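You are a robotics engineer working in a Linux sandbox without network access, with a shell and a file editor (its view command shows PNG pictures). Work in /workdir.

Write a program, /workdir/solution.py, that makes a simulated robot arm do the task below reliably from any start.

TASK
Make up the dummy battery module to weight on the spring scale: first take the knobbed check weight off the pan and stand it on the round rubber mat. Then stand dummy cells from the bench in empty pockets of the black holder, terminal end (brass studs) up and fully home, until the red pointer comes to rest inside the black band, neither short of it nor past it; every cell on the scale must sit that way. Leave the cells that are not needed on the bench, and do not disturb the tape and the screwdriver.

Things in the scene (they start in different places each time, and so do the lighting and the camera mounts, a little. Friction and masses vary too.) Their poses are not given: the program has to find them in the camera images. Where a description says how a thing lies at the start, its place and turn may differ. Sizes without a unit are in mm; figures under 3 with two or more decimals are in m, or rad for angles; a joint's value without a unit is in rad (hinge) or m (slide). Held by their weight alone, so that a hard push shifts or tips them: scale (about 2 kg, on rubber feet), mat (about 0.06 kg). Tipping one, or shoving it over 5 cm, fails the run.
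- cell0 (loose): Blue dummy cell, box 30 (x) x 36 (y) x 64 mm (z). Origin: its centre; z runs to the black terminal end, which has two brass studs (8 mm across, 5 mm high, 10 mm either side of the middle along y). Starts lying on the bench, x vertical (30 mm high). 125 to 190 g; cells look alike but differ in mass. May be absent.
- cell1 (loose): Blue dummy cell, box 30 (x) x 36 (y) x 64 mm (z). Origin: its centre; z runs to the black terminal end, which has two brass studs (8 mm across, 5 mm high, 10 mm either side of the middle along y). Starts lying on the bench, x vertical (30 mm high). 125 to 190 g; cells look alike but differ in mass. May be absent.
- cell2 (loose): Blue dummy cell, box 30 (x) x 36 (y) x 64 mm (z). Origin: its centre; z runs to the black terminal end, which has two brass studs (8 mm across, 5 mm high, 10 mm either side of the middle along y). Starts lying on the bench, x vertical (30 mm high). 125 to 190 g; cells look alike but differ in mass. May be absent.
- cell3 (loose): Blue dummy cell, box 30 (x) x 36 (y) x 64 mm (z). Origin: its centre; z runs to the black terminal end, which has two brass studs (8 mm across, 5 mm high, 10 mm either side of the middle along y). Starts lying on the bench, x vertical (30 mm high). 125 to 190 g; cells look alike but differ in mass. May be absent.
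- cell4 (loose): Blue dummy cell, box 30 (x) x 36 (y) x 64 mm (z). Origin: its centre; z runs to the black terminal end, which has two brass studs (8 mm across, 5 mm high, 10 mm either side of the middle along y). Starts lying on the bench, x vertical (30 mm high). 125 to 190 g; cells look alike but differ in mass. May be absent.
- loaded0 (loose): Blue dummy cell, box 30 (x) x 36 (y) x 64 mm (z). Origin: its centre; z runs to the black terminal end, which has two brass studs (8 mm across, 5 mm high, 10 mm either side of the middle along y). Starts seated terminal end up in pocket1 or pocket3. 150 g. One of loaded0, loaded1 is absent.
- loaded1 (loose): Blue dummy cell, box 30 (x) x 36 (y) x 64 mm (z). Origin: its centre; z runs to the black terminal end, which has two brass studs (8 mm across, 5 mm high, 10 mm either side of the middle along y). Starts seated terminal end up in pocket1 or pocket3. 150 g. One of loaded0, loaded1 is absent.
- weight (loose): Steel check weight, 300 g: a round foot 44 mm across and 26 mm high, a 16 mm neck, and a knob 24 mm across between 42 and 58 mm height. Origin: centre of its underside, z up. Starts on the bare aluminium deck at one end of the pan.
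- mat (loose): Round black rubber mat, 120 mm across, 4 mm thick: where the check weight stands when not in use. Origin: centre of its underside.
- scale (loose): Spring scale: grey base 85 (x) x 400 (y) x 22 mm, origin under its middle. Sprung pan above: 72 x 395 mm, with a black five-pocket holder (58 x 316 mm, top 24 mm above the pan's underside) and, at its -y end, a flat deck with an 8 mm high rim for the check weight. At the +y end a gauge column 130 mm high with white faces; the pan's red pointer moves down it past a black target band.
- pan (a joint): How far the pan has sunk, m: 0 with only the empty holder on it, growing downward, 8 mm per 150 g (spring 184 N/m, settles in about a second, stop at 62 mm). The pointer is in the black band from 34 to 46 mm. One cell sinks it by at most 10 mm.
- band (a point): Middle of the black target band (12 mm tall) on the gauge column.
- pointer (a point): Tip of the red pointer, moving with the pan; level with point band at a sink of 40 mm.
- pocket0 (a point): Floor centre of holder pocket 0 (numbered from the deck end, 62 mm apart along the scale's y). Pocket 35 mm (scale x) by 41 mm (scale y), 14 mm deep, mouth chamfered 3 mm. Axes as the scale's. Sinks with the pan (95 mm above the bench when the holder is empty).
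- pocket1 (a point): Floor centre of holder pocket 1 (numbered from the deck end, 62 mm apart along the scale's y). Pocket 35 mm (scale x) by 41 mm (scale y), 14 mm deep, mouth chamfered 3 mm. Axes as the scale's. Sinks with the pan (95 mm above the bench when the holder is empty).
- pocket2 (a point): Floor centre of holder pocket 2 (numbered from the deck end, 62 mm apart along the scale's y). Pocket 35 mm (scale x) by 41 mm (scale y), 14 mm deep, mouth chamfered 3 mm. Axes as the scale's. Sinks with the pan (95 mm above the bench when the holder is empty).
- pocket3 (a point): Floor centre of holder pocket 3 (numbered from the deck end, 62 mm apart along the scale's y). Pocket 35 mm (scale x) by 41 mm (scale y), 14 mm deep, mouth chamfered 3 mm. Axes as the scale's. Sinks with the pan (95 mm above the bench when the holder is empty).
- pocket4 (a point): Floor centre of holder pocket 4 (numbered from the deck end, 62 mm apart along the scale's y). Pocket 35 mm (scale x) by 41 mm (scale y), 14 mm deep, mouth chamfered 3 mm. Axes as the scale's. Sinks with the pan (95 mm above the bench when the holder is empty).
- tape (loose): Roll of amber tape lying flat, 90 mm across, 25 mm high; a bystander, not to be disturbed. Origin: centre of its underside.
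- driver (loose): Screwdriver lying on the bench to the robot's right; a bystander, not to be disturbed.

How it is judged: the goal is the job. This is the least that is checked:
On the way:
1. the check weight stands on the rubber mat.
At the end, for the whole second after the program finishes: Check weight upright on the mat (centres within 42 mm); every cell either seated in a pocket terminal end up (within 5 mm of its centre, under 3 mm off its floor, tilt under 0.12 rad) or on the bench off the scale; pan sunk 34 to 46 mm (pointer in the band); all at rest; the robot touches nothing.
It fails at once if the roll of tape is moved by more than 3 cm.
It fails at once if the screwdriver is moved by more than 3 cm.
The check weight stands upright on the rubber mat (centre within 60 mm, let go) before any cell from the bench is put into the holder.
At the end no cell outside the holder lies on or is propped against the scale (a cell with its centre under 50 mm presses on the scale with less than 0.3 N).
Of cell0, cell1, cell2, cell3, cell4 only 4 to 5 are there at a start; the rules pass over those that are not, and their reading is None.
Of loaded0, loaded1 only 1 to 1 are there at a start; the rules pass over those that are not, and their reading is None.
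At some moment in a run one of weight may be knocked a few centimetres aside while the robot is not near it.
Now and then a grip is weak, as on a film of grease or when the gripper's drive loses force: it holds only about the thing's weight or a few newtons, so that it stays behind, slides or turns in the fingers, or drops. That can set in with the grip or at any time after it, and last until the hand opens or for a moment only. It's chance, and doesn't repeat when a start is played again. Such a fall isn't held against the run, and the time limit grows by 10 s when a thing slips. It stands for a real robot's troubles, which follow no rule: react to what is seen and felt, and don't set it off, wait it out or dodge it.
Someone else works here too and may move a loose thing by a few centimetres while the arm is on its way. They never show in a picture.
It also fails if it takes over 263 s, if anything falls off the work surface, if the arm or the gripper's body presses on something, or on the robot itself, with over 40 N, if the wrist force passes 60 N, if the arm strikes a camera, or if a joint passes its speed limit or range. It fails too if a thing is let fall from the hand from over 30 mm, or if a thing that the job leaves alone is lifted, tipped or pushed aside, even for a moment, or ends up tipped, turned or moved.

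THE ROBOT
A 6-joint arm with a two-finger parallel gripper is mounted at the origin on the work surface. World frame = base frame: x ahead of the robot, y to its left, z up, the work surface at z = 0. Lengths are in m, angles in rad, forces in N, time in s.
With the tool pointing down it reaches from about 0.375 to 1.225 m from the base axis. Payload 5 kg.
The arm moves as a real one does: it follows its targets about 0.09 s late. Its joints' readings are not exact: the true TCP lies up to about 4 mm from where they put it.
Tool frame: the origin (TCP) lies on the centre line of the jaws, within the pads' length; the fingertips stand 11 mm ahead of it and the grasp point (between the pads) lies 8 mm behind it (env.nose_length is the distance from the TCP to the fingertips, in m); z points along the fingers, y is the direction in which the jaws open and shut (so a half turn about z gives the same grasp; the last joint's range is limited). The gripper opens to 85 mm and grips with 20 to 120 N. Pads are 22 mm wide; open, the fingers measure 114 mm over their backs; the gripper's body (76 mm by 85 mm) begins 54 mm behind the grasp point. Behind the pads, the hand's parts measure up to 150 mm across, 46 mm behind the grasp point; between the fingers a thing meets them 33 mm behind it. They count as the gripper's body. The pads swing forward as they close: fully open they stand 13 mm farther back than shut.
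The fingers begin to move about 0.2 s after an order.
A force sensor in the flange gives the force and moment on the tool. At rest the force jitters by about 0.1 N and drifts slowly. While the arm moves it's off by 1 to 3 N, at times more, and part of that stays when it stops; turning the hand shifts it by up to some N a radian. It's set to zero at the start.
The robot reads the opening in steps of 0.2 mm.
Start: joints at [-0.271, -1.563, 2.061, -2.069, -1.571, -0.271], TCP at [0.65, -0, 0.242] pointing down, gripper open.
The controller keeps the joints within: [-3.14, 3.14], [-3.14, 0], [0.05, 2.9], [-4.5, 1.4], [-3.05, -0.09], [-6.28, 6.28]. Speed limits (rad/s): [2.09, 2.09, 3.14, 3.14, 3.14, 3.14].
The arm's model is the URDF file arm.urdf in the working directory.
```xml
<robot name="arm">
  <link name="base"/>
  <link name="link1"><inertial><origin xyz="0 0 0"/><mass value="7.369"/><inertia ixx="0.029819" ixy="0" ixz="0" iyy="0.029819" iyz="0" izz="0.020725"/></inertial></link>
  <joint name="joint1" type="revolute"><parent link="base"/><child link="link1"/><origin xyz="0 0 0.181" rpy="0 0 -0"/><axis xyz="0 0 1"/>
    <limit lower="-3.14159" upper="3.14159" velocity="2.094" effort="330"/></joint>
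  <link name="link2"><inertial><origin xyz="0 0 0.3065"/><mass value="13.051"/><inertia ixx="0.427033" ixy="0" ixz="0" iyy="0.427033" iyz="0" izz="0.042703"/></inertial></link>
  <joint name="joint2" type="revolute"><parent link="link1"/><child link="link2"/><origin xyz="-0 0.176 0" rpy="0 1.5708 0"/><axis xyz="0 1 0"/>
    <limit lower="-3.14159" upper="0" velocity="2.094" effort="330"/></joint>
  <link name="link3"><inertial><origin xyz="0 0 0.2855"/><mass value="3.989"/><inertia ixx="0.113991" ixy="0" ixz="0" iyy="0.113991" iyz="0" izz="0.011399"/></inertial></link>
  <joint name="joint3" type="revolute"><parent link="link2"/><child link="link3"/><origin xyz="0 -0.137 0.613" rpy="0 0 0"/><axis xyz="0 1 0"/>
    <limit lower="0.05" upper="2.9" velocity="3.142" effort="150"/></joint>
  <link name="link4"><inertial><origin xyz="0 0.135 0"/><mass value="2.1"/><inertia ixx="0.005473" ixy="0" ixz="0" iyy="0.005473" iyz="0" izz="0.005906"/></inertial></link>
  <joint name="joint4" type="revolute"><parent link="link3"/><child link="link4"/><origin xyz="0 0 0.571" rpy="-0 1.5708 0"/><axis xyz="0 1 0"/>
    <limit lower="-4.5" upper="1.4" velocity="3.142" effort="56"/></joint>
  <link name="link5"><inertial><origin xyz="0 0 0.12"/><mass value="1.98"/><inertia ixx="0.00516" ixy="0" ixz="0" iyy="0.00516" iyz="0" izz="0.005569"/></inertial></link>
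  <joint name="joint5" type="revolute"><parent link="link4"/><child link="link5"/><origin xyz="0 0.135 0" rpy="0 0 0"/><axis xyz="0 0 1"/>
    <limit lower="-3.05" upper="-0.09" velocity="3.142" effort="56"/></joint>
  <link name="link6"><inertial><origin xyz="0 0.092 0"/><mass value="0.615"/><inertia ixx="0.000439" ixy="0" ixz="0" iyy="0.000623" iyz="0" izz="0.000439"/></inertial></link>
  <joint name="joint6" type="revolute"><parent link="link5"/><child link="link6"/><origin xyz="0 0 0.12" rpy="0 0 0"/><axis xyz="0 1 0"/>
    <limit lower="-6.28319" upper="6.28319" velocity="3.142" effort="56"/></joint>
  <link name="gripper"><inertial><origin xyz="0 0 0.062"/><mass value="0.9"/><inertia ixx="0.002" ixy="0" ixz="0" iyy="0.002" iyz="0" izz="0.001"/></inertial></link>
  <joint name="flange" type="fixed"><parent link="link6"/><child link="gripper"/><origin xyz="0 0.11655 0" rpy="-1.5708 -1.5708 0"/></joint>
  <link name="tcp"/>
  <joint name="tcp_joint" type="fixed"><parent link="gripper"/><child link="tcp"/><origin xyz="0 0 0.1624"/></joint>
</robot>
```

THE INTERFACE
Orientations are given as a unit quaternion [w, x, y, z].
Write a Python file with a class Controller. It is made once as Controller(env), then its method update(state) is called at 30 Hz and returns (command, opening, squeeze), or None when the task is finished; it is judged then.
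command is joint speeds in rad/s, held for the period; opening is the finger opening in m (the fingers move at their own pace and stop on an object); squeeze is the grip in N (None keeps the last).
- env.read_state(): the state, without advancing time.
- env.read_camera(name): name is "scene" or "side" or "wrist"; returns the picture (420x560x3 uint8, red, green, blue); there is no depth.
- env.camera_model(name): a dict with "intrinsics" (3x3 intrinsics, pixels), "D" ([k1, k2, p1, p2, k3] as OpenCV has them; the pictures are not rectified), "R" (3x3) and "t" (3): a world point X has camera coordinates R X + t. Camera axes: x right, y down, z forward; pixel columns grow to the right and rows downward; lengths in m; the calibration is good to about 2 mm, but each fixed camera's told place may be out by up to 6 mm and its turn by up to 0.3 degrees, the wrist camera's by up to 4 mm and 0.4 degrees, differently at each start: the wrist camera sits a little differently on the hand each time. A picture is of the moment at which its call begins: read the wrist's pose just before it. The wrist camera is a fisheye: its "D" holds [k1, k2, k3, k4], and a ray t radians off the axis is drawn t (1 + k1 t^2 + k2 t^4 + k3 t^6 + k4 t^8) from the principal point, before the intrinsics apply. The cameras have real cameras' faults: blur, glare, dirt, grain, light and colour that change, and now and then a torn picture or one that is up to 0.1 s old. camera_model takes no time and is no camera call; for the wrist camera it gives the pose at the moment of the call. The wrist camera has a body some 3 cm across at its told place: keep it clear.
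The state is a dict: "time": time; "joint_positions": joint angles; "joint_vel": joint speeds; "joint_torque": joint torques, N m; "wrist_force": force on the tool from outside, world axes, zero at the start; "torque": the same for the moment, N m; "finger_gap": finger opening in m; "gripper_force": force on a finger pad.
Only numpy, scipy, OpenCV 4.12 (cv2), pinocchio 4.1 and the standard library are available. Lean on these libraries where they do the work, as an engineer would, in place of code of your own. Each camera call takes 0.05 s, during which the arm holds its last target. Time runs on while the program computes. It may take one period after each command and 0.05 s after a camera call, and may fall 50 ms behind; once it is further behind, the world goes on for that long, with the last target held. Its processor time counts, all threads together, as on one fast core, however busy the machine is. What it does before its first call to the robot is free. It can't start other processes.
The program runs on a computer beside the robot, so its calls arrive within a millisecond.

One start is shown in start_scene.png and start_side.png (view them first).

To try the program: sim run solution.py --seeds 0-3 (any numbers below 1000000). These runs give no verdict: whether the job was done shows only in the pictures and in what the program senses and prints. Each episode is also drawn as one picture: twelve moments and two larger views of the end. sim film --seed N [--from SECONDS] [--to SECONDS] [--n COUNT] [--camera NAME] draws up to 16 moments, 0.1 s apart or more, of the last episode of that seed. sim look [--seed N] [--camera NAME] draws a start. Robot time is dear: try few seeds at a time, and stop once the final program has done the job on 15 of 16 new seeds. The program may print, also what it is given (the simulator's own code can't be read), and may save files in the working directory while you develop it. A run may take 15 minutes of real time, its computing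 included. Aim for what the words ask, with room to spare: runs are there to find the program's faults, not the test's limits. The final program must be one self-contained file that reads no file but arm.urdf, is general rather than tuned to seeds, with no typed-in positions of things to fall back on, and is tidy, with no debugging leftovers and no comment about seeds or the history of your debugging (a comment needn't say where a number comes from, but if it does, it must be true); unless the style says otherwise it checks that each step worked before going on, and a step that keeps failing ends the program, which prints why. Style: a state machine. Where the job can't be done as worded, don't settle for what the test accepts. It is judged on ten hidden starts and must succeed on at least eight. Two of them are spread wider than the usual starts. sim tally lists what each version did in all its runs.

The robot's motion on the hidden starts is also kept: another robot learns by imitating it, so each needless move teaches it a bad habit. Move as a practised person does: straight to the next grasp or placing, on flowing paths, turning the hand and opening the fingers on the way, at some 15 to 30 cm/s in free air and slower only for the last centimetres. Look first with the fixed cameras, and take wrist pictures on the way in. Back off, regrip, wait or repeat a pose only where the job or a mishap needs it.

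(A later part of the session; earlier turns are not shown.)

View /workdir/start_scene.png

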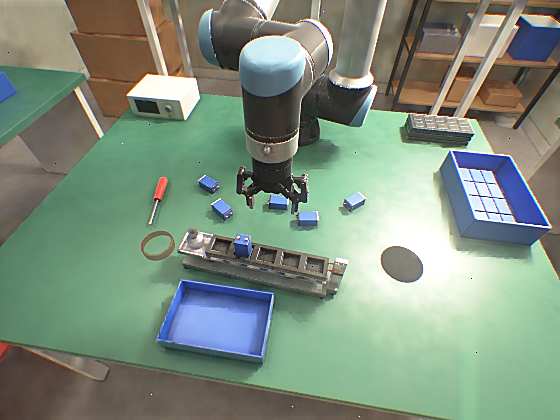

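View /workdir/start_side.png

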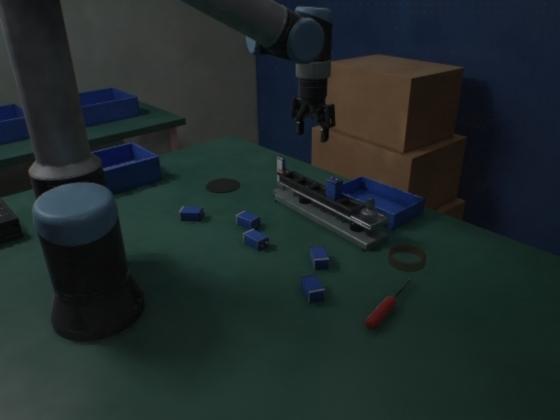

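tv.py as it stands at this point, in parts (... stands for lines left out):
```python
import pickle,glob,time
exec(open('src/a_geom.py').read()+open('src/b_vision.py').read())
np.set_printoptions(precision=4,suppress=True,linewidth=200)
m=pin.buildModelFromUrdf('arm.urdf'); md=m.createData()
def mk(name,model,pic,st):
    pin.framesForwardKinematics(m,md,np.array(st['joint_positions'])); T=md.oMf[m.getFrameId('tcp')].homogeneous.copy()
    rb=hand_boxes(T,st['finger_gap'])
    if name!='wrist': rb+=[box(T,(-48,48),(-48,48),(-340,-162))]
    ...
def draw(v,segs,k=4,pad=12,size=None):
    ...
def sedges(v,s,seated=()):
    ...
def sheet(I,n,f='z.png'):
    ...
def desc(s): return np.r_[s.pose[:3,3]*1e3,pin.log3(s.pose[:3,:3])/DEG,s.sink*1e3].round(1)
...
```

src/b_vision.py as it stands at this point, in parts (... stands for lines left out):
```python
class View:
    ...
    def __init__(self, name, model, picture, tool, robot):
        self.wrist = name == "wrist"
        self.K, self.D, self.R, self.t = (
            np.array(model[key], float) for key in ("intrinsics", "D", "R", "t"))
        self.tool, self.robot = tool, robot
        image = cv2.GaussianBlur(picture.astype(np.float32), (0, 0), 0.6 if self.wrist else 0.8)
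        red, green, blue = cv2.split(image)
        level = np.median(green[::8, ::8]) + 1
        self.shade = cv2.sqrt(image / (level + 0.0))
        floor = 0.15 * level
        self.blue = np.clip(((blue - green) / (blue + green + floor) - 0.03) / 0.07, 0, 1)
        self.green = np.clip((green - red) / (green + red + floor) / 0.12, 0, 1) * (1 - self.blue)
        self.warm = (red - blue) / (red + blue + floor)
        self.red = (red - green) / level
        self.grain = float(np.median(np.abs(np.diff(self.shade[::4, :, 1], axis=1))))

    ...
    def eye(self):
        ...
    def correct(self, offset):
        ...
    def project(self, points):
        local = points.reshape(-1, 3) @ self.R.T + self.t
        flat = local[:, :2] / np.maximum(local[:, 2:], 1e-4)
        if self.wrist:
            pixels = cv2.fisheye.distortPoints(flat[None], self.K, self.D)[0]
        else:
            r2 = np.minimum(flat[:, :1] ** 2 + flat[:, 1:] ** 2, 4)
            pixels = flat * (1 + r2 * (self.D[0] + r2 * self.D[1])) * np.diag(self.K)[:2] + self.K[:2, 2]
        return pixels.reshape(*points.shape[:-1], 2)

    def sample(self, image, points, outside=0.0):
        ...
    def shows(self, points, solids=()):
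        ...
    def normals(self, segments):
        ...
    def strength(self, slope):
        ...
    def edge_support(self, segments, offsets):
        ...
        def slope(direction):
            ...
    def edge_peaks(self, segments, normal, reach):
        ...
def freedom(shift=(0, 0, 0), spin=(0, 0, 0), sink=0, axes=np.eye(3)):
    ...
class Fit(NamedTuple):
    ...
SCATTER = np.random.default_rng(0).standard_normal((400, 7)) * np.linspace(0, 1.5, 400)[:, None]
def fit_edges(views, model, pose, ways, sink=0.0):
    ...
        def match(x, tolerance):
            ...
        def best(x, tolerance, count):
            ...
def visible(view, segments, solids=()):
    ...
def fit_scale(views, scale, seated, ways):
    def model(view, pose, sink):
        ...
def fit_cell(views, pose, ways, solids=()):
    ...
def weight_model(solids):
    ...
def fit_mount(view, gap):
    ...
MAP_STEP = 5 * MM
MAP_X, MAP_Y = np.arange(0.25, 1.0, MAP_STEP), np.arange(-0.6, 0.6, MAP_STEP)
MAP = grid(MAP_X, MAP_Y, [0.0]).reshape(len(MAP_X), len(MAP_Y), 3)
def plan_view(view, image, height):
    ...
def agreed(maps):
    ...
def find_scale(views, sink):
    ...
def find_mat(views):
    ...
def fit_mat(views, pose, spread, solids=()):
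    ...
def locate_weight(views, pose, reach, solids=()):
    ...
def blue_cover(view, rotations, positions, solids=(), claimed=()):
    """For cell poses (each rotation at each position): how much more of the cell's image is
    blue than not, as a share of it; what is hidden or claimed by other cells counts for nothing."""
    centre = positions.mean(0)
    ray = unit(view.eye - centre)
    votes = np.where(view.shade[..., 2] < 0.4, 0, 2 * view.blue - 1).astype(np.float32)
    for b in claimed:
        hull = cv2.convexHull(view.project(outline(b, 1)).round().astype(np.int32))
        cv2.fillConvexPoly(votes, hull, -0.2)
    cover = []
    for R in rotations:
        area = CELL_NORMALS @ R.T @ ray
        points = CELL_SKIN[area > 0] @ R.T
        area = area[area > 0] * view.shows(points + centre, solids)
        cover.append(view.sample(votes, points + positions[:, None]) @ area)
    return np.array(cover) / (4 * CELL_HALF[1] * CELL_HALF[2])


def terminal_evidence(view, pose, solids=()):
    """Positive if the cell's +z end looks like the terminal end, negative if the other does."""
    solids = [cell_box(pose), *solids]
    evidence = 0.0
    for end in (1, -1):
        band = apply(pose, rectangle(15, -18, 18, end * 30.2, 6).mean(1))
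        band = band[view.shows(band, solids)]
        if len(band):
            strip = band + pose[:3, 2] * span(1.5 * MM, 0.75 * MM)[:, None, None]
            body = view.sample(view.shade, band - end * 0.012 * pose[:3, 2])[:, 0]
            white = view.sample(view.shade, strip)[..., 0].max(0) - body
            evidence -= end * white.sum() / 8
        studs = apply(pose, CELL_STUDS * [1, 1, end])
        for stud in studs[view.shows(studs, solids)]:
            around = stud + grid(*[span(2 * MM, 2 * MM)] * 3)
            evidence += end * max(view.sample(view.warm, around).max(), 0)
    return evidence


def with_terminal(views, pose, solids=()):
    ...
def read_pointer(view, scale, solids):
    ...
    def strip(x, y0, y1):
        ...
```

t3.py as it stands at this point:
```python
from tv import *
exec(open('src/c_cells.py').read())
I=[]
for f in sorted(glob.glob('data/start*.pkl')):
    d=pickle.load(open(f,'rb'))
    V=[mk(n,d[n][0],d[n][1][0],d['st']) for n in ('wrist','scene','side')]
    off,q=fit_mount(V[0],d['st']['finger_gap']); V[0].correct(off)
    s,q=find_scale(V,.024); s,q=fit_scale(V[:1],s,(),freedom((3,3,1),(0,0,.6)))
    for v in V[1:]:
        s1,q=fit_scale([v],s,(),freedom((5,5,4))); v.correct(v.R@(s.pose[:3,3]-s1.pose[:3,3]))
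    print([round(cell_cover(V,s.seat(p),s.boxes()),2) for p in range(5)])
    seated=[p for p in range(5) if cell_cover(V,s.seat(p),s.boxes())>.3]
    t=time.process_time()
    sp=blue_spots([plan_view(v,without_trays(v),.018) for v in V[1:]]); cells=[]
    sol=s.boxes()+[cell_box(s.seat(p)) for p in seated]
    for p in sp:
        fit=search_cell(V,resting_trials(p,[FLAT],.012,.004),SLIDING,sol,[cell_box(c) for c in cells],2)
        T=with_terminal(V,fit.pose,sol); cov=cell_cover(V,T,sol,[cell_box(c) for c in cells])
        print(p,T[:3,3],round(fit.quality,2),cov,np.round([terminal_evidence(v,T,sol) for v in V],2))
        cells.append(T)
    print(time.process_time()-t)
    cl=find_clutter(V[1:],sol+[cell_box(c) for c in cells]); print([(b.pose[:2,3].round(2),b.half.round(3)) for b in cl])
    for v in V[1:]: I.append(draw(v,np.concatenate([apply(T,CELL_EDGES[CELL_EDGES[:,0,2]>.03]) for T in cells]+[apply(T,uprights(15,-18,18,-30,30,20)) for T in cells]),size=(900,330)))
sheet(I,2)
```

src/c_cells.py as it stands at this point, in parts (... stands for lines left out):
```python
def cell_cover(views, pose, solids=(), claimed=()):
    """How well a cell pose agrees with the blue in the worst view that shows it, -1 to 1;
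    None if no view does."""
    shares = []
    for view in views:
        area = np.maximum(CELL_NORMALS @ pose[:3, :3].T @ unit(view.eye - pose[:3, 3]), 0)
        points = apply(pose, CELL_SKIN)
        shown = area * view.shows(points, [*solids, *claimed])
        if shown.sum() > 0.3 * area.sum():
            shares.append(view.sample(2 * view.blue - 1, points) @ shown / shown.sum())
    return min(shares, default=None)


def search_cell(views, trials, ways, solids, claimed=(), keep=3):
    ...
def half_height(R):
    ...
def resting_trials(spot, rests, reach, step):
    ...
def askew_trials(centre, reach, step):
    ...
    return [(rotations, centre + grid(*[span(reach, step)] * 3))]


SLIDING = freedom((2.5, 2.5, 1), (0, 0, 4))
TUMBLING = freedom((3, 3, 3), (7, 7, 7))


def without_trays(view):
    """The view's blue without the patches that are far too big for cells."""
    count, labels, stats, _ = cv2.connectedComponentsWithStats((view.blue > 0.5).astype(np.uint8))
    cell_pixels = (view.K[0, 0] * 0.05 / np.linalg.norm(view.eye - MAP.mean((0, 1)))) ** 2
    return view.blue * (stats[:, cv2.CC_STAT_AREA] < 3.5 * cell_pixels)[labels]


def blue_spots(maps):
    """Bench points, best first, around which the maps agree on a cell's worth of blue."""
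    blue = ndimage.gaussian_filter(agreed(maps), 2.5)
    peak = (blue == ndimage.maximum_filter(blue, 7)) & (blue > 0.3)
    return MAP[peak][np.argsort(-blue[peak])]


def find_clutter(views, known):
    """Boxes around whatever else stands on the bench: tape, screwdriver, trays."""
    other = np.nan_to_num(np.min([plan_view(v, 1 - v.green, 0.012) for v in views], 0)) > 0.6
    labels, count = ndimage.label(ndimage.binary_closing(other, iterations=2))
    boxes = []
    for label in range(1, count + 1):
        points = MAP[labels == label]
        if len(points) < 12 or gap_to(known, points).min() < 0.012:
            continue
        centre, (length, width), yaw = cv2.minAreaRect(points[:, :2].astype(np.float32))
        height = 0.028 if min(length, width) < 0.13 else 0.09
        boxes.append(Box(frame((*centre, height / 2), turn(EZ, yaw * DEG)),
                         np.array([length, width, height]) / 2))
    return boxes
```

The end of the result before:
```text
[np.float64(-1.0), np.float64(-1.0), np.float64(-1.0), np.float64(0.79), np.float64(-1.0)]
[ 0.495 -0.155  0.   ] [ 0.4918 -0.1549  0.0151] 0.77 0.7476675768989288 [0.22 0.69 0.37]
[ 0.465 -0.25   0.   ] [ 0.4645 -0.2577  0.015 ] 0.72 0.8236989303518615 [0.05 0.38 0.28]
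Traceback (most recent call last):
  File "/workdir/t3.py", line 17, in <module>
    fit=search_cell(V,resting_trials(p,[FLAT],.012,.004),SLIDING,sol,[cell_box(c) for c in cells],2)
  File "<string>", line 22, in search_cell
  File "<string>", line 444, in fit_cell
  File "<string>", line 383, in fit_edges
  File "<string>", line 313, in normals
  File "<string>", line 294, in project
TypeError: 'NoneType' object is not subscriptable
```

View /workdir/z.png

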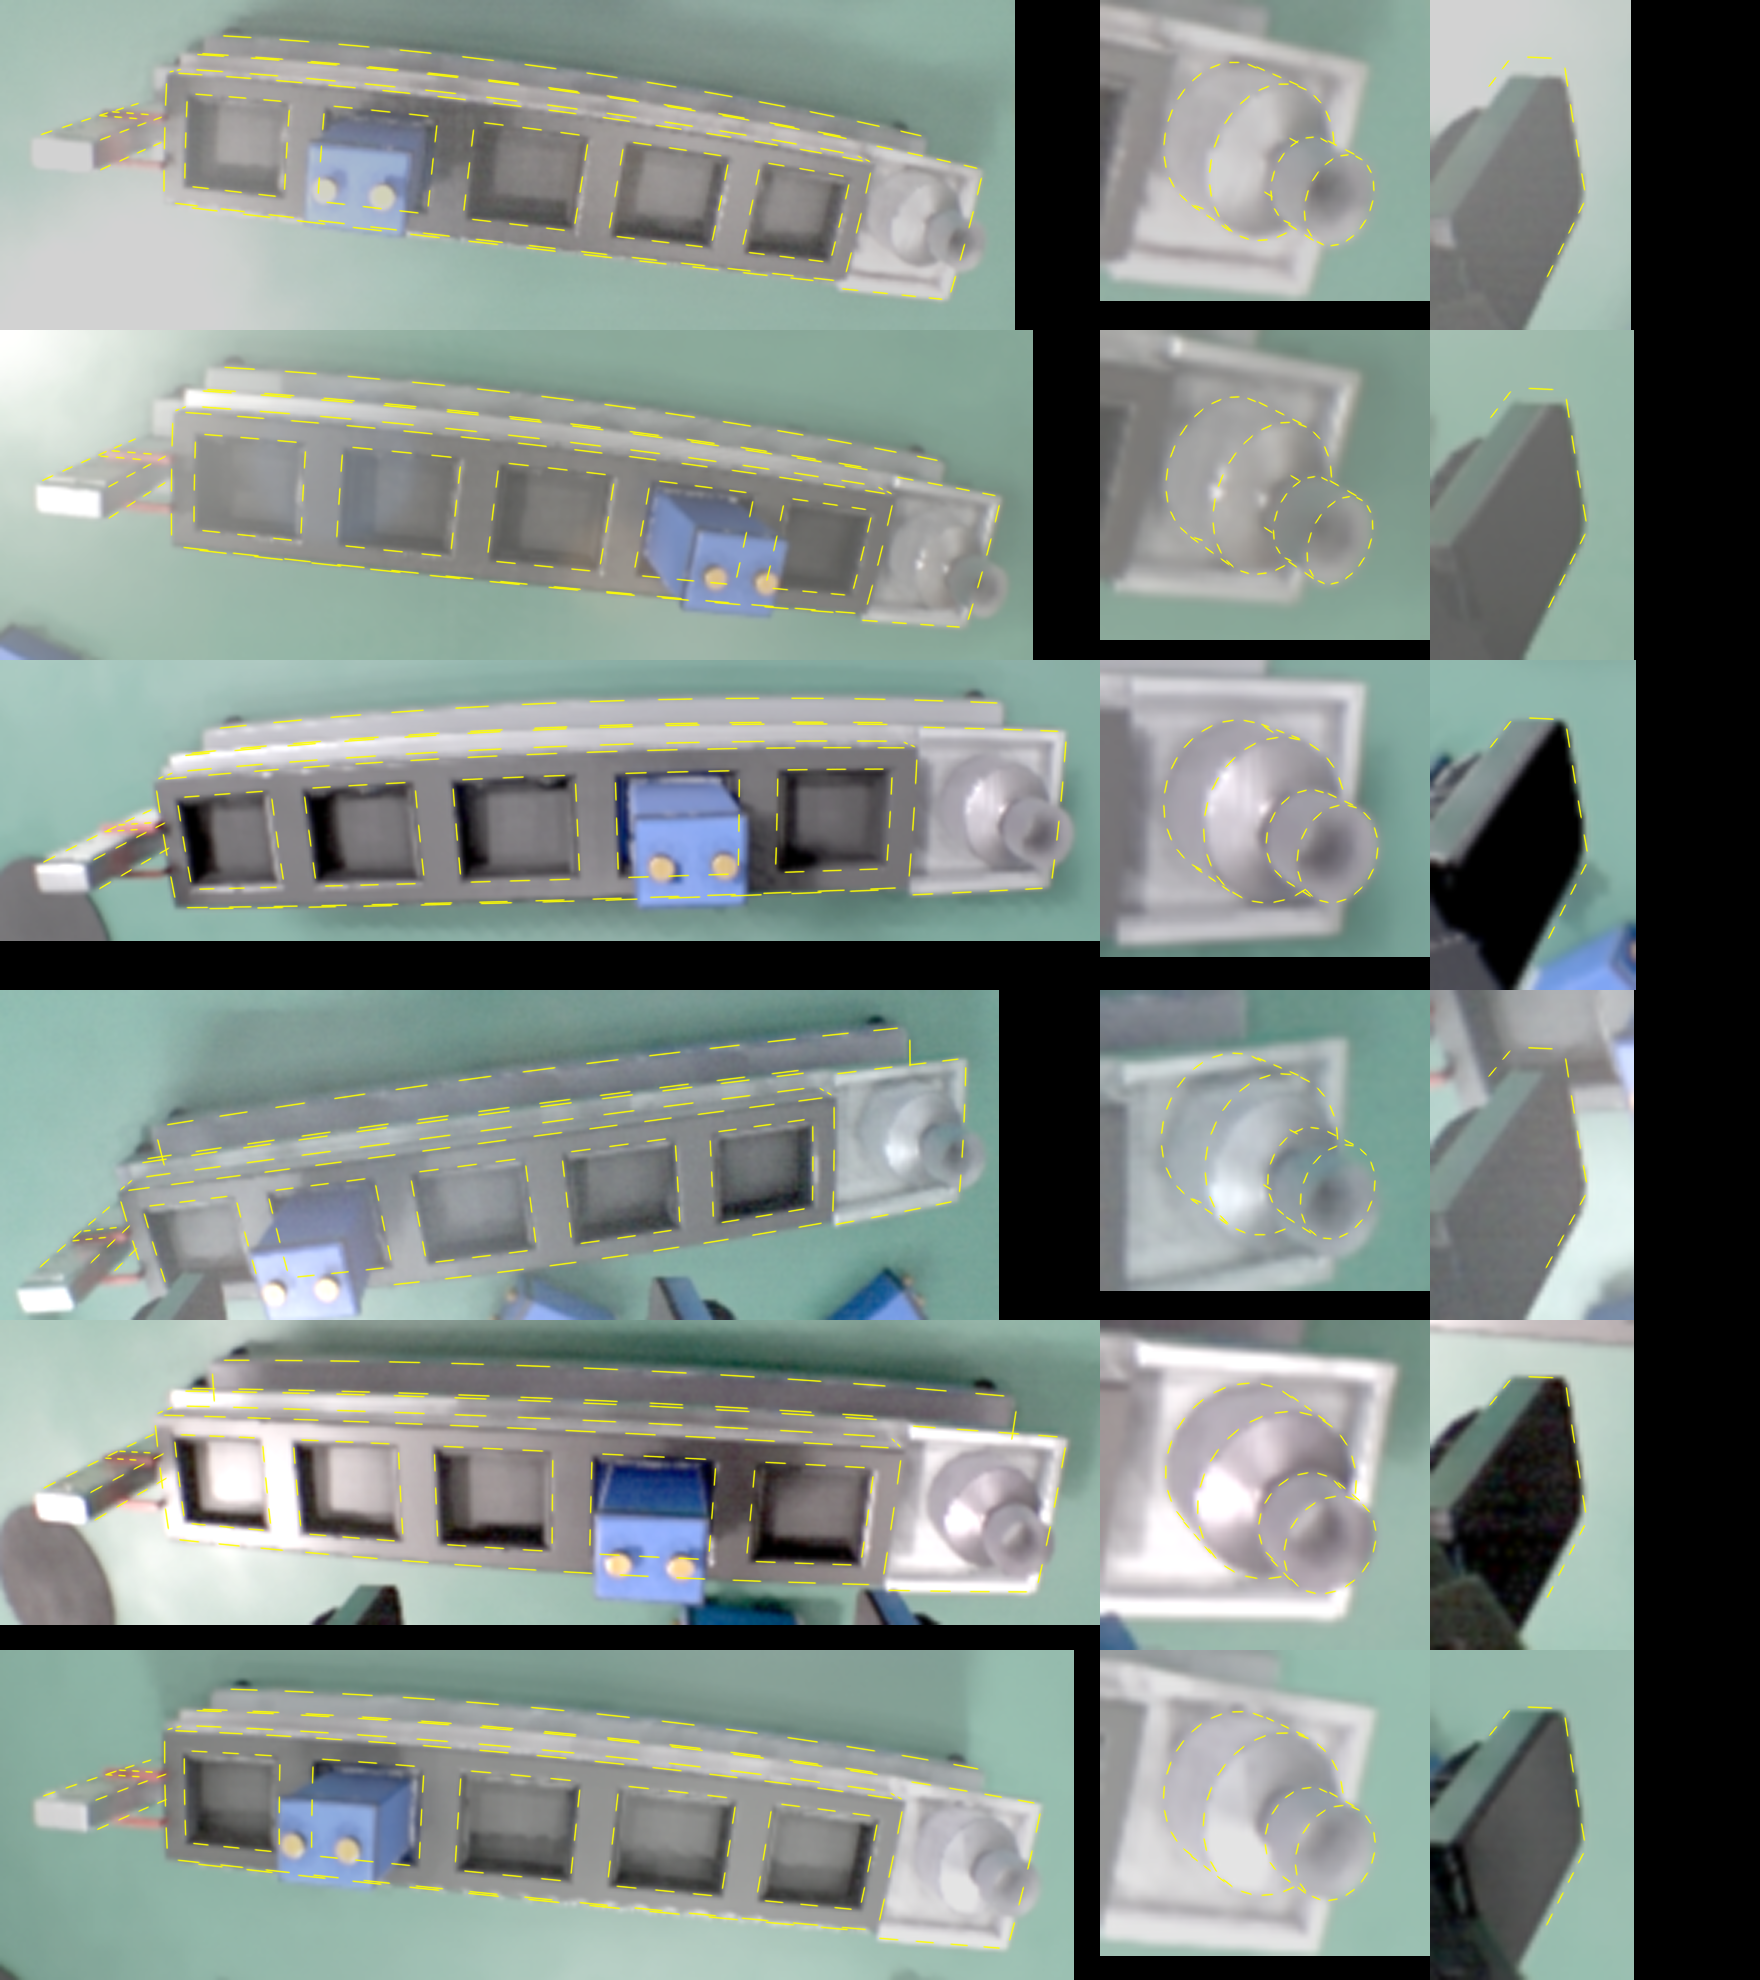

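```bash
cd /workdir; python3 - <<'E'
s=open('src/b_vision.py').read()
s=s.replace("        if self.wrist:\n            pixels = cv2.fisheye","        if self.wrist and len(flat):\n            pixels = cv2.fisheye")
open('src/b_vision.py','w').write(s)
E
OMP_NUM_THREADS=1 python3 t3.py
```

View /workdir/z.png

```text
[np.float64(-1.0), np.float64(-1.0), np.float64(-1.0), np.float64(0.79), np.float64(-1.0)]
[ 0.495 -0.155  0.   ] [ 0.4918 -0.1549  0.0151] 0.77 0.7476675768989288 [0.22 0.69 0.37]
[ 0.465 -0.25   0.   ] [ 0.4645 -0.2577  0.015 ] 0.72 0.8236989303518615 [0.05 0.38 0.28]
[0.41  0.105 0.   ] [0.4106 0.1058 0.0151] 0.78 0.7202414278779353 [0.   0.64 0.33]
[0.47  0.235 0.   ] [0.4701 0.2372 0.0152] 0.76 0.521736211714424 [0.   0.71 0.41]
[ 0.425 -0.03   0.   ] [ 0.4341 -0.0154  0.0154] 0.53 0.5144353824000888 [ 0.   -0.    0.37]
0.2037060450000001
[(array([0.37, 0.56]), array([0.02 , 0.103, 0.014])), (array([ 0.44, -0.42]), array([0.017, 0.062, 0.014])), (array([0.51, 0.45]), array([0.04 , 0.045, 0.014])), (array([ 0.68, -0.37]), array([0.038, 0.008, 0.014])), (array([ 0.83, -0.1 ]), array([0.086, 0.127, 0.045])), (array([ 0.97, -0.12]), array([0.455, 0.015, 0.014]))]
[np.float64(-1.0), np.float64(0.85), np.float64(-1.0), np.float64(-1.0), np.float64(-1.0)]
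[ 0.415 -0.27   0.   ] [ 0.4109 -0.2714  0.015 ] 0.8 0.7654125048861116 [0.   0.69 0.52]
[ 0.49 -0.21  0.  ] [ 0.4867 -0.2097  0.0155] 0.79 0.7358550034801155 [0.02 0.73 0.47]
[0.47  0.005 0.   ] [ 0.47   -0.0048  0.0152] 0.77 0.6628285403589455 [ 0.    0.53 -0.09]
[0.52 0.24 0.  ] [0.5276 0.2531 0.0148] 0.77 0.02793563553491109 [ 0.04  0.51 -0.16]
0.17476380199999997
[(array([0.37, 0.57]), array([0.017, 0.105, 0.014])), (array([ 0.36, -0.49]), array([0.061, 0.016, 0.014])), (array([0.55, 0.39]), array([0.039, 0.046, 0.014])), (array([ 0.69, -0.42]), array([0.049, 0.041, 0.014])), (array([ 0.82, -0.11]), array([0.123, 0.082, 0.045])), (array([0.95, 0.41]), array([0.032, 0.002, 0.014])), (array([ 0.97, -0.12]), array([0.015, 0.467, 0.014]))]
[np.float64(-0.99), np.float64(0.54), np.float64(-1.0), np.float64(-1.0), np.float64(-1.0)]
[ 0.395 -0.32   0.   ] [ 0.3982 -0.3203  0.0151] 0.82 0.5868391362330926 [0.   0.52 0.74]
[ 0.49  -0.195  0.   ] [ 0.4901 -0.1954  0.0152] 0.83 0.384451275256823 [-0.02  0.69  0.53]
[0.41  0.145 0.   ] [0.4135 0.1414 0.0148] 0.8 0.41686216673111237 [0.   0.86 0.47]
[ 0.535 -0.07   0.   ] [ 0.5284 -0.0807  0.0153] 0.82 0.5703291748135628 [ 0.36  0.61 -0.11]
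[0.475 0.17  0.   ] [0.4844 0.1824 0.0147] 0.82 0.3619156747723432 [ 0.   -0.2   0.21]
[0.5 0.2 0. ] [0.4871 0.1855 0.0147] 0.81 -0.13005255611809433 [ 0.    0.59 -0.07]
0.26121632199999967
[(array([0.37, 0.56]), array([0.02 , 0.097, 0.014])), (array([ 0.43, -0.49]), array([0.061, 0.015, 0.014])), (array([0.57, 0.35]), array([0.05 , 0.053, 0.014])), (array([0.58, 0.23]), array([0.011, 0.022, 0.014])), (array([ 0.66, -0.36]), array([0.05 , 0.04 , 0.014])), (array([ 0.82, -0.1 ]), array([0.082, 0.122, 0.045])), (array([ 0.97, -0.09]), array([0.014, 0.478, 0.014]))]
[np.float64(-0.98), np.float64(-1.0), np.float64(-0.99), np.float64(0.85), np.float64(-0.99)]
[ 0.405 -0.14   0.   ] [ 0.4057 -0.1414  0.0149] 0.78 0.8385985981700154 [ 0.   -0.01  0.38]
[ 0.5  -0.24  0.  ] [ 0.4984 -0.244   0.0146] 0.79 0.7832769557719018 [0.33 0.48 0.28]
[0.415 0.125 0.   ] [0.4154 0.1221 0.0147] 0.78 0.66646738725474 [0.   0.34 0.39]
[ 0.505 -0.05   0.   ] [ 0.5075 -0.0478  0.0148] 0.72 0.7508379870235677 [0.07 0.59 0.13]
[0.465 0.265 0.   ] [0.4565 0.2741 0.0146] 0.79 -0.5077034684508092 [ 0.    0.16 -0.03]
0.21743259100000012
[(array([0.37, 0.57]), array([0.017, 0.105, 0.014])), (array([ 0.43, -0.49]), array([0.063, 0.017, 0.014])), (array([0.54, 0.41]), array([0.035, 0.044, 0.014])), (array([ 0.64, -0.41]), array([0.045, 0.047, 0.014])), (array([ 0.82, -0.11]), array([0.125, 0.08 , 0.045])), (array([ 0.97, -0.13]), array([0.41 , 0.015, 0.014]))]
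[np.float64(-0.96), np.float64(0.69), np.float64(-0.94), np.float64(-1.0), np.float64(-1.0)]
[0.465 0.05  0.   ] [0.4727 0.0621 0.0152] 0.59 0.019537283032127335 [0.   0.26 0.33]
[ 0.45 -0.12  0.  ] [ 0.4621 -0.109   0.015 ] 0.71 0.19886893329823901 [0.   0.63 0.25]
[0.46  0.225 0.   ] [0.4687 0.2339 0.015 ] 0.75 0.057431362308142574 [0.   1.13 0.35]
[ 0.46  -0.315  0.   ] [ 0.476  -0.3165  0.0148] 0.73 0.20932748144420493 [0.52 0.62 0.17]
[ 0.5  -0.05  0.  ] [ 0.5143 -0.0442  0.0149] 0.72 -0.0467297809875655 [0.   0.64 0.02]
0.2080676399999999
[(array([0.38, 0.56]), array([0.02 , 0.095, 0.014])), (array([ 0.38, -0.48]), array([0.017, 0.063, 0.014])), (array([0.52, 0.4 ]), array([0.046, 0.051, 0.014])), (array([0.76, 0.4 ]), array([0.081, 0.022, 0.014])), (array([ 0.83, -0.11]), array([0.125, 0.088, 0.045])), (array([ 0.97, -0.13]), array([0.425, 0.015, 0.014]))]
[np.float64(-1.0), np.float64(-1.0), np.float64(-1.0), np.float64(0.85), np.float64(-0.99)]
[ 0.42  -0.015  0.   ] [ 0.4214 -0.0186  0.0151] 0.79 0.6654416903646311 [ 0.   -0.42  0.62]
[0.49 0.22 0.  ] [0.4915 0.2166 0.0148] 0.78 0.6936264305054672 [0.   0.93 0.6 ]
[ 0.395 -0.265  0.   ] [ 0.3951 -0.2633  0.0148] 0.78 0.6878634788492078 [0.   0.31 0.88]
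[ 0.5   -0.205  0.   ] [ 0.4958 -0.2099  0.0144] 0.74 0.7384172797208177 [0.03 0.57 0.3 ]
0.1581146630000001
[(array([0.37, 0.57]), array([0.017, 0.105, 0.014])), (array([ 0.41, -0.45]), array([0.017, 0.063, 0.014])), (array([0.49, 0.41]), array([0.045, 0.042, 0.014])), (array([ 0.66, -0.4 ]), array([0.043, 0.047, 0.014])), (array([ 0.82, -0.11]), array([0.125, 0.082, 0.045])), (array([ 0.97, -0.13]), array([0.013, 0.425, 0.014]))]
```

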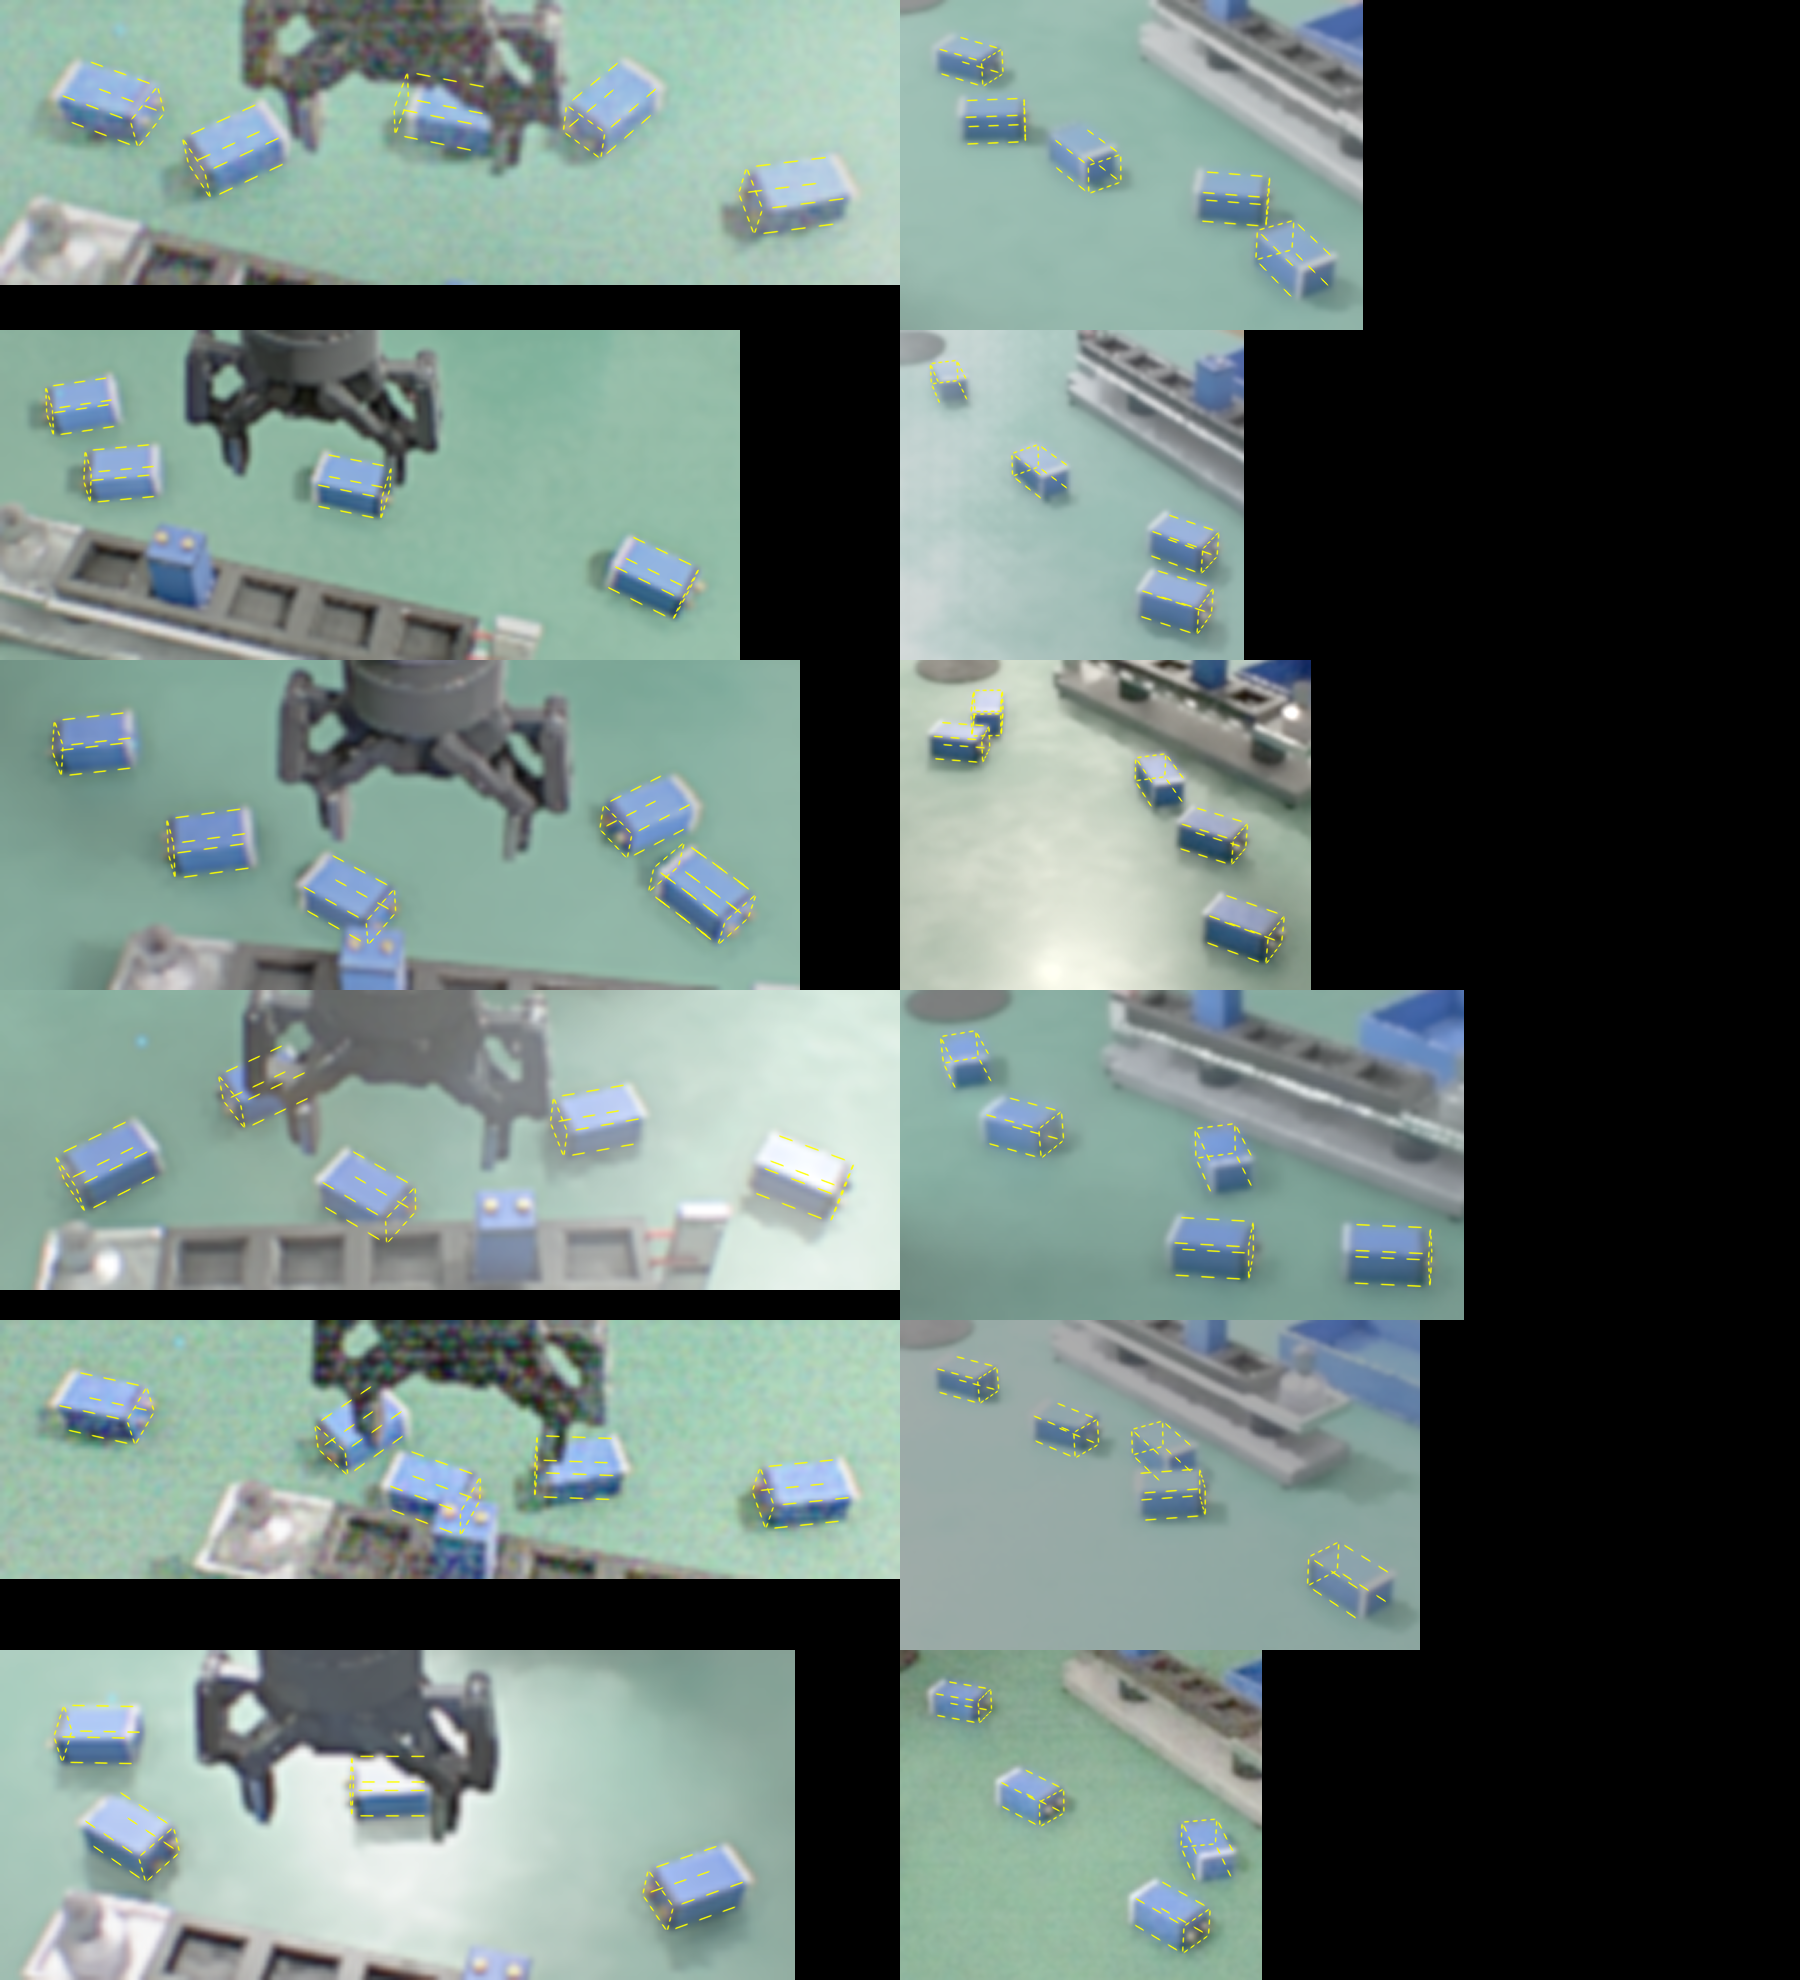

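```bash
cd /workdir; python3 - <<'E'
s=open('src/b_vision.py').read()
s=s.replace("(blue + green + floor) - 0.03) / 0.07","(blue + green + floor) - 0.005) / 0.06")
s=s.replace("        self.warm =","        # How each pixel votes on being a cell; the very dark and the burnt-out abstain.\n        self.votes = (2 * self.blue - 1) * ((blue > 0.16 * level) & (green < 243))\n        self.warm =")
s=s.replace("votes = np.where(view.shade[..., 2] < 0.4, 0, 2 * view.blue - 1).astype(np.float32)","votes = view.votes.copy()")
a=s.index("            strip = band +"); b=s.index("        studs = apply")
s=s[:a]+"""            body = band - end * 0.008 * pose[:3, 2]
            evidence -= end * (view.sample(view.shade, band) - view.sample(view.shade, body)).sum() / 16
"""+s[b:]
s=s.replace("max(view.sample(view.warm, around).max(), 0)","max(view.sample(view.warm, around).max() - 0.05, 0)")
open('src/b_vision.py','w').write(s)
s=open('src/c_cells.py').read()
s=s.replace("view.sample(2 * view.blue - 1, points)","view.sample(view.votes, points)")
open('src/c_cells.py','w').write(s)
E
sed -i 's/\[FLAT\],.012,.004/[FLAT],.02,.005/; s/^        fit=search/        if any(np.linalg.norm(c[:2,3]-p[:2])<.04 for c in cells): continue\n        fit=search/; s/^    cl=.*//' t3.py; OMP_NUM_THREADS=1 python3 t3.py
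```

```text
[np.float64(-0.93), np.float64(-0.94), np.float64(-0.99), np.float64(0.84), np.float64(-0.95)]
[ 0.495 -0.155  0.   ] [ 0.49   -0.1534  0.0151] 0.77 0.7653387019711257 [0.03 0.62 0.58]
[0.47 0.24 0.  ] [0.4701 0.2395 0.0151] 0.78 0.7126005941995691 [0.   0.83 0.46]
[ 0.465 -0.255  0.   ] [ 0.4636 -0.2594  0.0151] 0.72 0.8639135604844218 [0.09 0.3  0.21]
[ 0.425 -0.025  0.   ] [ 0.4367 -0.0061  0.0151] 0.74 0.9165978133946912 [ 0.    0.25 -0.11]
[0.41  0.105 0.   ] [0.4106 0.1058 0.0151] 0.78 0.8278968929963345 [0.   0.65 0.45]
0.21013854200000004
[np.float64(-0.89), np.float64(0.85), np.float64(-1.0), np.float64(-0.89), np.float64(-0.9)]
[0.47 0.   0.  ] [ 0.4703 -0.0017  0.0152] 0.76 0.8471222807660975 [ 0.    0.27 -0.04]
[0.525 0.245 0.   ] [0.5279 0.2538 0.0147] 0.81 0.6157497256642386 [ 0.33  0.44 -0.24]
0.10655296299999995
[np.float64(-0.88), np.float64(0.69), np.float64(-0.97), np.float64(-0.96), np.float64(-0.97)]
[ 0.4  -0.32  0.  ] [ 0.3984 -0.3202  0.015 ] 0.82 0.7309754436028103 [0.   0.71 0.83]
[ 0.49  -0.195  0.   ] [ 0.4901 -0.1954  0.0152] 0.83 0.5855961918447834 [0.36 0.84 0.59]
[0.415 0.145 0.   ] [0.4137 0.1431 0.0148] 0.8 0.6571118267743359 [0.   0.82 0.51]
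[ 0.53 -0.08  0.  ] [ 0.5283 -0.081   0.0152] 0.83 0.7917218224325132 [ 0.47  0.38 -0.2 ]
[0.49 0.19 0.  ] [0.4853 0.1838 0.0147] 0.78 0.6450675145457235 [ 0.   -0.03  0.19]
0.2325969080000001
[np.float64(-0.9), np.float64(-1.0), np.float64(-0.94), np.float64(0.9), np.float64(-0.91)]
[ 0.405 -0.14   0.   ] [ 0.4057 -0.1414  0.0149] 0.78 0.9251086167702431 [0.   0.13 0.46]
[ 0.5  -0.24  0.  ] [ 0.4982 -0.2442  0.0146] 0.79 0.8509423076614107 [0.77 0.51 0.25]
[0.415 0.125 0.   ] [0.4154 0.1216 0.0147] 0.77 0.8019087201902919 [0.   0.5  0.48]
[ 0.505 -0.05   0.   ] [ 0.5059 -0.05    0.0147] 0.77 0.7374616138682392 [ 0.14  0.36 -0.02]
[0.47 0.27 0.  ] [0.4556 0.273  0.0146] 0.81 0.058875614788638085 [ 0.   0.3 -0.1]
0.2327136890000001
[np.float64(-0.71), np.float64(0.83), np.float64(-0.82), np.float64(-0.77), np.float64(-0.77)]
[0.465 0.055 0.   ] [0.4759 0.0647 0.015 ] 0.73 0.48493900298435116 [0.   0.77 0.38]
[ 0.45  -0.115  0.   ] [ 0.4611 -0.1099  0.0151] 0.71 0.5976413506307414 [0.   0.93 0.34]
[ 0.47 -0.31  0.  ] [ 0.4772 -0.315   0.0147] 0.73 0.6629978019726335 [0.31 0.45 0.12]
[0.465 0.225 0.   ] [0.4678 0.2348 0.0148] 0.74 0.5372093253129621 [0.   1.17 0.36]
[ 0.5   -0.055  0.   ] [ 0.5151 -0.0467  0.015 ] 0.74 0.4674171688559606 [ 0.    0.43 -0.12]
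0.24452274100000038
[np.float64(-0.87), np.float64(-0.92), np.float64(-0.92), np.float64(0.86), np.float64(-0.86)]
[ 0.42  -0.015  0.   ] [ 0.4214 -0.016   0.015 ] 0.8 0.745536733599011 [0.   0.03 0.45]
[ 0.4  -0.26  0.  ] [ 0.3951 -0.2633  0.0148] 0.78 0.7699402371944443 [0.   0.31 0.98]
[0.49 0.22 0.  ] [0.4901 0.2197 0.0148] 0.8 0.7962334590900065 [0.   0.75 0.61]
[ 0.495 -0.21   0.   ] [ 0.4953 -0.2105  0.0144] 0.74 0.8011662831762111 [0.02 0.43 0.14]
0.1776215050000003
```

```bash
cd /workdir; python3 - <<'E'
s=open('src/b_vision.py').read()
a=s.index("            body = band -"); b=s.index("        studs = apply")
s=s[:a]+"""            inner, on, outer = view.sample(view.shade, band + span(0.007, 0.007)[:, None, None] * pose[:3, 2])
            evidence -= end * (on - (inner + outer) / 2).sum() / 10
"""+s[b:]
open('src/b_vision.py','w').write(s)
s=open('src/c_cells.py').read()
a=s.index("def without_trays"); b=s.index("def find_clutter")
s=s[:a]+'''def blue_spots(views, height):
    """Bench points, best first, over which the views agree on a cell's worth of blue."""
    blue = agreed([plan_view(view, view.blue, height) for view in views])
    patches, _ = ndimage.label(blue > 0.4)
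    trays = np.unique(patches[ndimage.distance_transform_edt(patches) * MAP_STEP > 0.055])
    blue = ndimage.gaussian_filter(blue * ~np.isin(patches, trays), 2.5)
    peak = (blue == ndimage.maximum_filter(blue, 7)) & (blue > 0.3)
    return MAP[peak][np.argsort(-blue[peak])]


'''+s[b:]
open('src/c_cells.py','w').write(s)
E
sed -i 's/sp=blue_spots(.*018) for v in V\[1:\]\])/sp=blue_spots(V[1:],.018)/' t3.py; OMP_NUM_THREADS=1 python3 t3.py
```

```text
[np.float64(-0.93), np.float64(-0.94), np.float64(-0.99), np.float64(0.84), np.float64(-0.95)]
[0.34  0.595 0.   ] [0.3193 0.5849 0.0149] 0.31 1.0 [-0.01 -0.    0.03]
[0.395 0.595 0.   ] [0.4138 0.5827 0.0147] 0.32 0.9966064679047384 [ 0.01 -0.   -0.  ]
[ 0.495 -0.155  0.   ] [ 0.49   -0.1534  0.0151] 0.77 0.7653387019711257 [0.01 0.9  0.7 ]
[ 0.465 -0.255  0.   ] [ 0.4636 -0.2594  0.0151] 0.72 0.8639135604844218 [0.11 0.44 0.32]
[0.47 0.24 0.  ] [0.4701 0.2395 0.0151] 0.78 0.7126005941995691 [0.   0.68 0.26]
[ 0.425 -0.025  0.   ] [ 0.4367 -0.0061  0.0151] 0.74 0.9165978133946912 [0.   0.32 0.22]
[0.41  0.105 0.   ] [0.4106 0.1058 0.0151] 0.78 0.8278968929963345 [0.   0.54 0.52]
0.29184840700000003
[np.float64(-0.89), np.float64(0.85), np.float64(-1.0), np.float64(-0.89), np.float64(-0.9)]
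[0.38  0.595 0.   ] [0.3596 0.5742 0.0148] 0.2 1.0 [-0.    0.    0.01]
[0.995 0.595 0.   ] [1.0153 0.6152 0.0151] 0.19 -1.0 [0.32 0.   0.01]
[ 0.41 -0.27  0.  ] [ 0.4107 -0.2715  0.015 ] 0.8 0.8648317576455281 [0.   1.05 0.8 ]
[ 0.49  -0.205  0.   ] [ 0.4866 -0.2097  0.0155] 0.79 0.8687382455172825 [0.22 1.22 0.7 ]
[0.47 0.   0.  ] [ 0.4703 -0.0017  0.0152] 0.76 0.8471222807660975 [0.   0.66 0.25]
[0.525 0.25  0.   ] [0.5279 0.2538 0.0147] 0.81 0.6157497256642386 [ 0.64  0.93 -0.04]
0.24532370300000017
[np.float64(-0.88), np.float64(0.69), np.float64(-0.97), np.float64(-0.96), np.float64(-0.97)]
[ 0.4  -0.32  0.  ] [ 0.3984 -0.3202  0.015 ] 0.82 0.7309754436028103 [0.   1.02 0.83]
[ 0.49  -0.195  0.   ] [ 0.4901 -0.1954  0.0152] 0.83 0.5855961918447834 [0.56 1.26 0.72]
[0.415 0.145 0.   ] [0.4137 0.1431 0.0148] 0.8 0.6571118267743359 [0.   0.74 0.08]
[ 0.53 -0.08  0.  ] [ 0.5283 -0.081   0.0152] 0.83 0.7917218224325132 [0.61 0.67 0.25]
[0.49 0.19 0.  ] [0.4853 0.1838 0.0147] 0.78 0.6450675145457238 [0.   0.3  0.07]
0.19187911200000007
[np.float64(-0.9), np.float64(-1.0), np.float64(-0.94), np.float64(0.9), np.float64(-0.91)]
[0.42  0.595 0.   ] [0.3997 0.575  0.0151] 0.33 1.0000000000000002 [ 0.04 -0.   -0.  ]
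[0.33  0.595 0.   ] [0.3095 0.5747 0.0149] 0.22 0.9900208621345075 [-0.    0.    0.09]
[0.25  0.595 0.   ] [0.23   0.6156 0.015 ] 0.22 0.9941075772224769 [ 0.   -0.02  0.09]
[ 0.405 -0.14   0.   ] [ 0.4057 -0.1414  0.0149] 0.78 0.9251086167702431 [0.   0.12 0.61]
[ 0.5  -0.24  0.  ] [ 0.4982 -0.2442  0.0146] 0.79 0.8509423076614107 [0.95 0.68 0.32]
[0.415 0.125 0.   ] [0.4154 0.1216 0.0147] 0.77 0.8019087201902919 [0.   0.33 0.42]
[ 0.505 -0.05   0.   ] [ 0.5059 -0.05    0.0147] 0.77 0.7374616138682392 [0.21 0.38 0.22]
[0.465 0.265 0.   ] [0.4556 0.273  0.0146] 0.81 0.058875614788638085 [0.   0.46 0.1 ]
0.3249661960000001
[np.float64(-0.71), np.float64(0.83), np.float64(-0.82), np.float64(-0.77), np.float64(-0.77)]
[0.465 0.055 0.   ] [0.4759 0.0647 0.015 ] 0.73 0.48493900298435116 [0.   0.76 0.23]
[ 0.45  -0.115  0.   ] [ 0.4611 -0.1099  0.0151] 0.71 0.5976413506307414 [0.   0.72 0.35]
[ 0.47 -0.31  0.  ] [ 0.4772 -0.315   0.0147] 0.73 0.6629978019726335 [0.43 0.7  0.41]
[0.465 0.225 0.   ] [0.4678 0.2348 0.0148] 0.74 0.5372093253129621 [0.   1.12 0.15]
[ 0.5   -0.055  0.   ] [ 0.5151 -0.0467  0.015 ] 0.74 0.4674171688559606 [0.   0.65 0.11]
0.202278234
[np.float64(-0.87), np.float64(-0.92), np.float64(-0.92), np.float64(0.86), np.float64(-0.86)]
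[0.365 0.595 0.   ] [0.3462 0.5837 0.0148] 0.27 1.0 [ 0.01 -0.01  0.02]
[ 0.42  -0.015  0.   ] [ 0.4214 -0.016   0.015 ] 0.8 0.745536733599011 [0.   0.37 0.41]
[ 0.4  -0.26  0.  ] [ 0.3951 -0.2633  0.0148] 0.78 0.7699402371944443 [0.   0.63 1.09]
[0.49 0.22 0.  ] [0.4901 0.2197 0.0148] 0.8 0.7962334590900065 [0.   0.67 0.73]
[ 0.495 -0.21   0.   ] [ 0.4953 -0.2105  0.0144] 0.74 0.8011662831762111 [-0.    0.06  0.3 ]
0.20773955900000018
```

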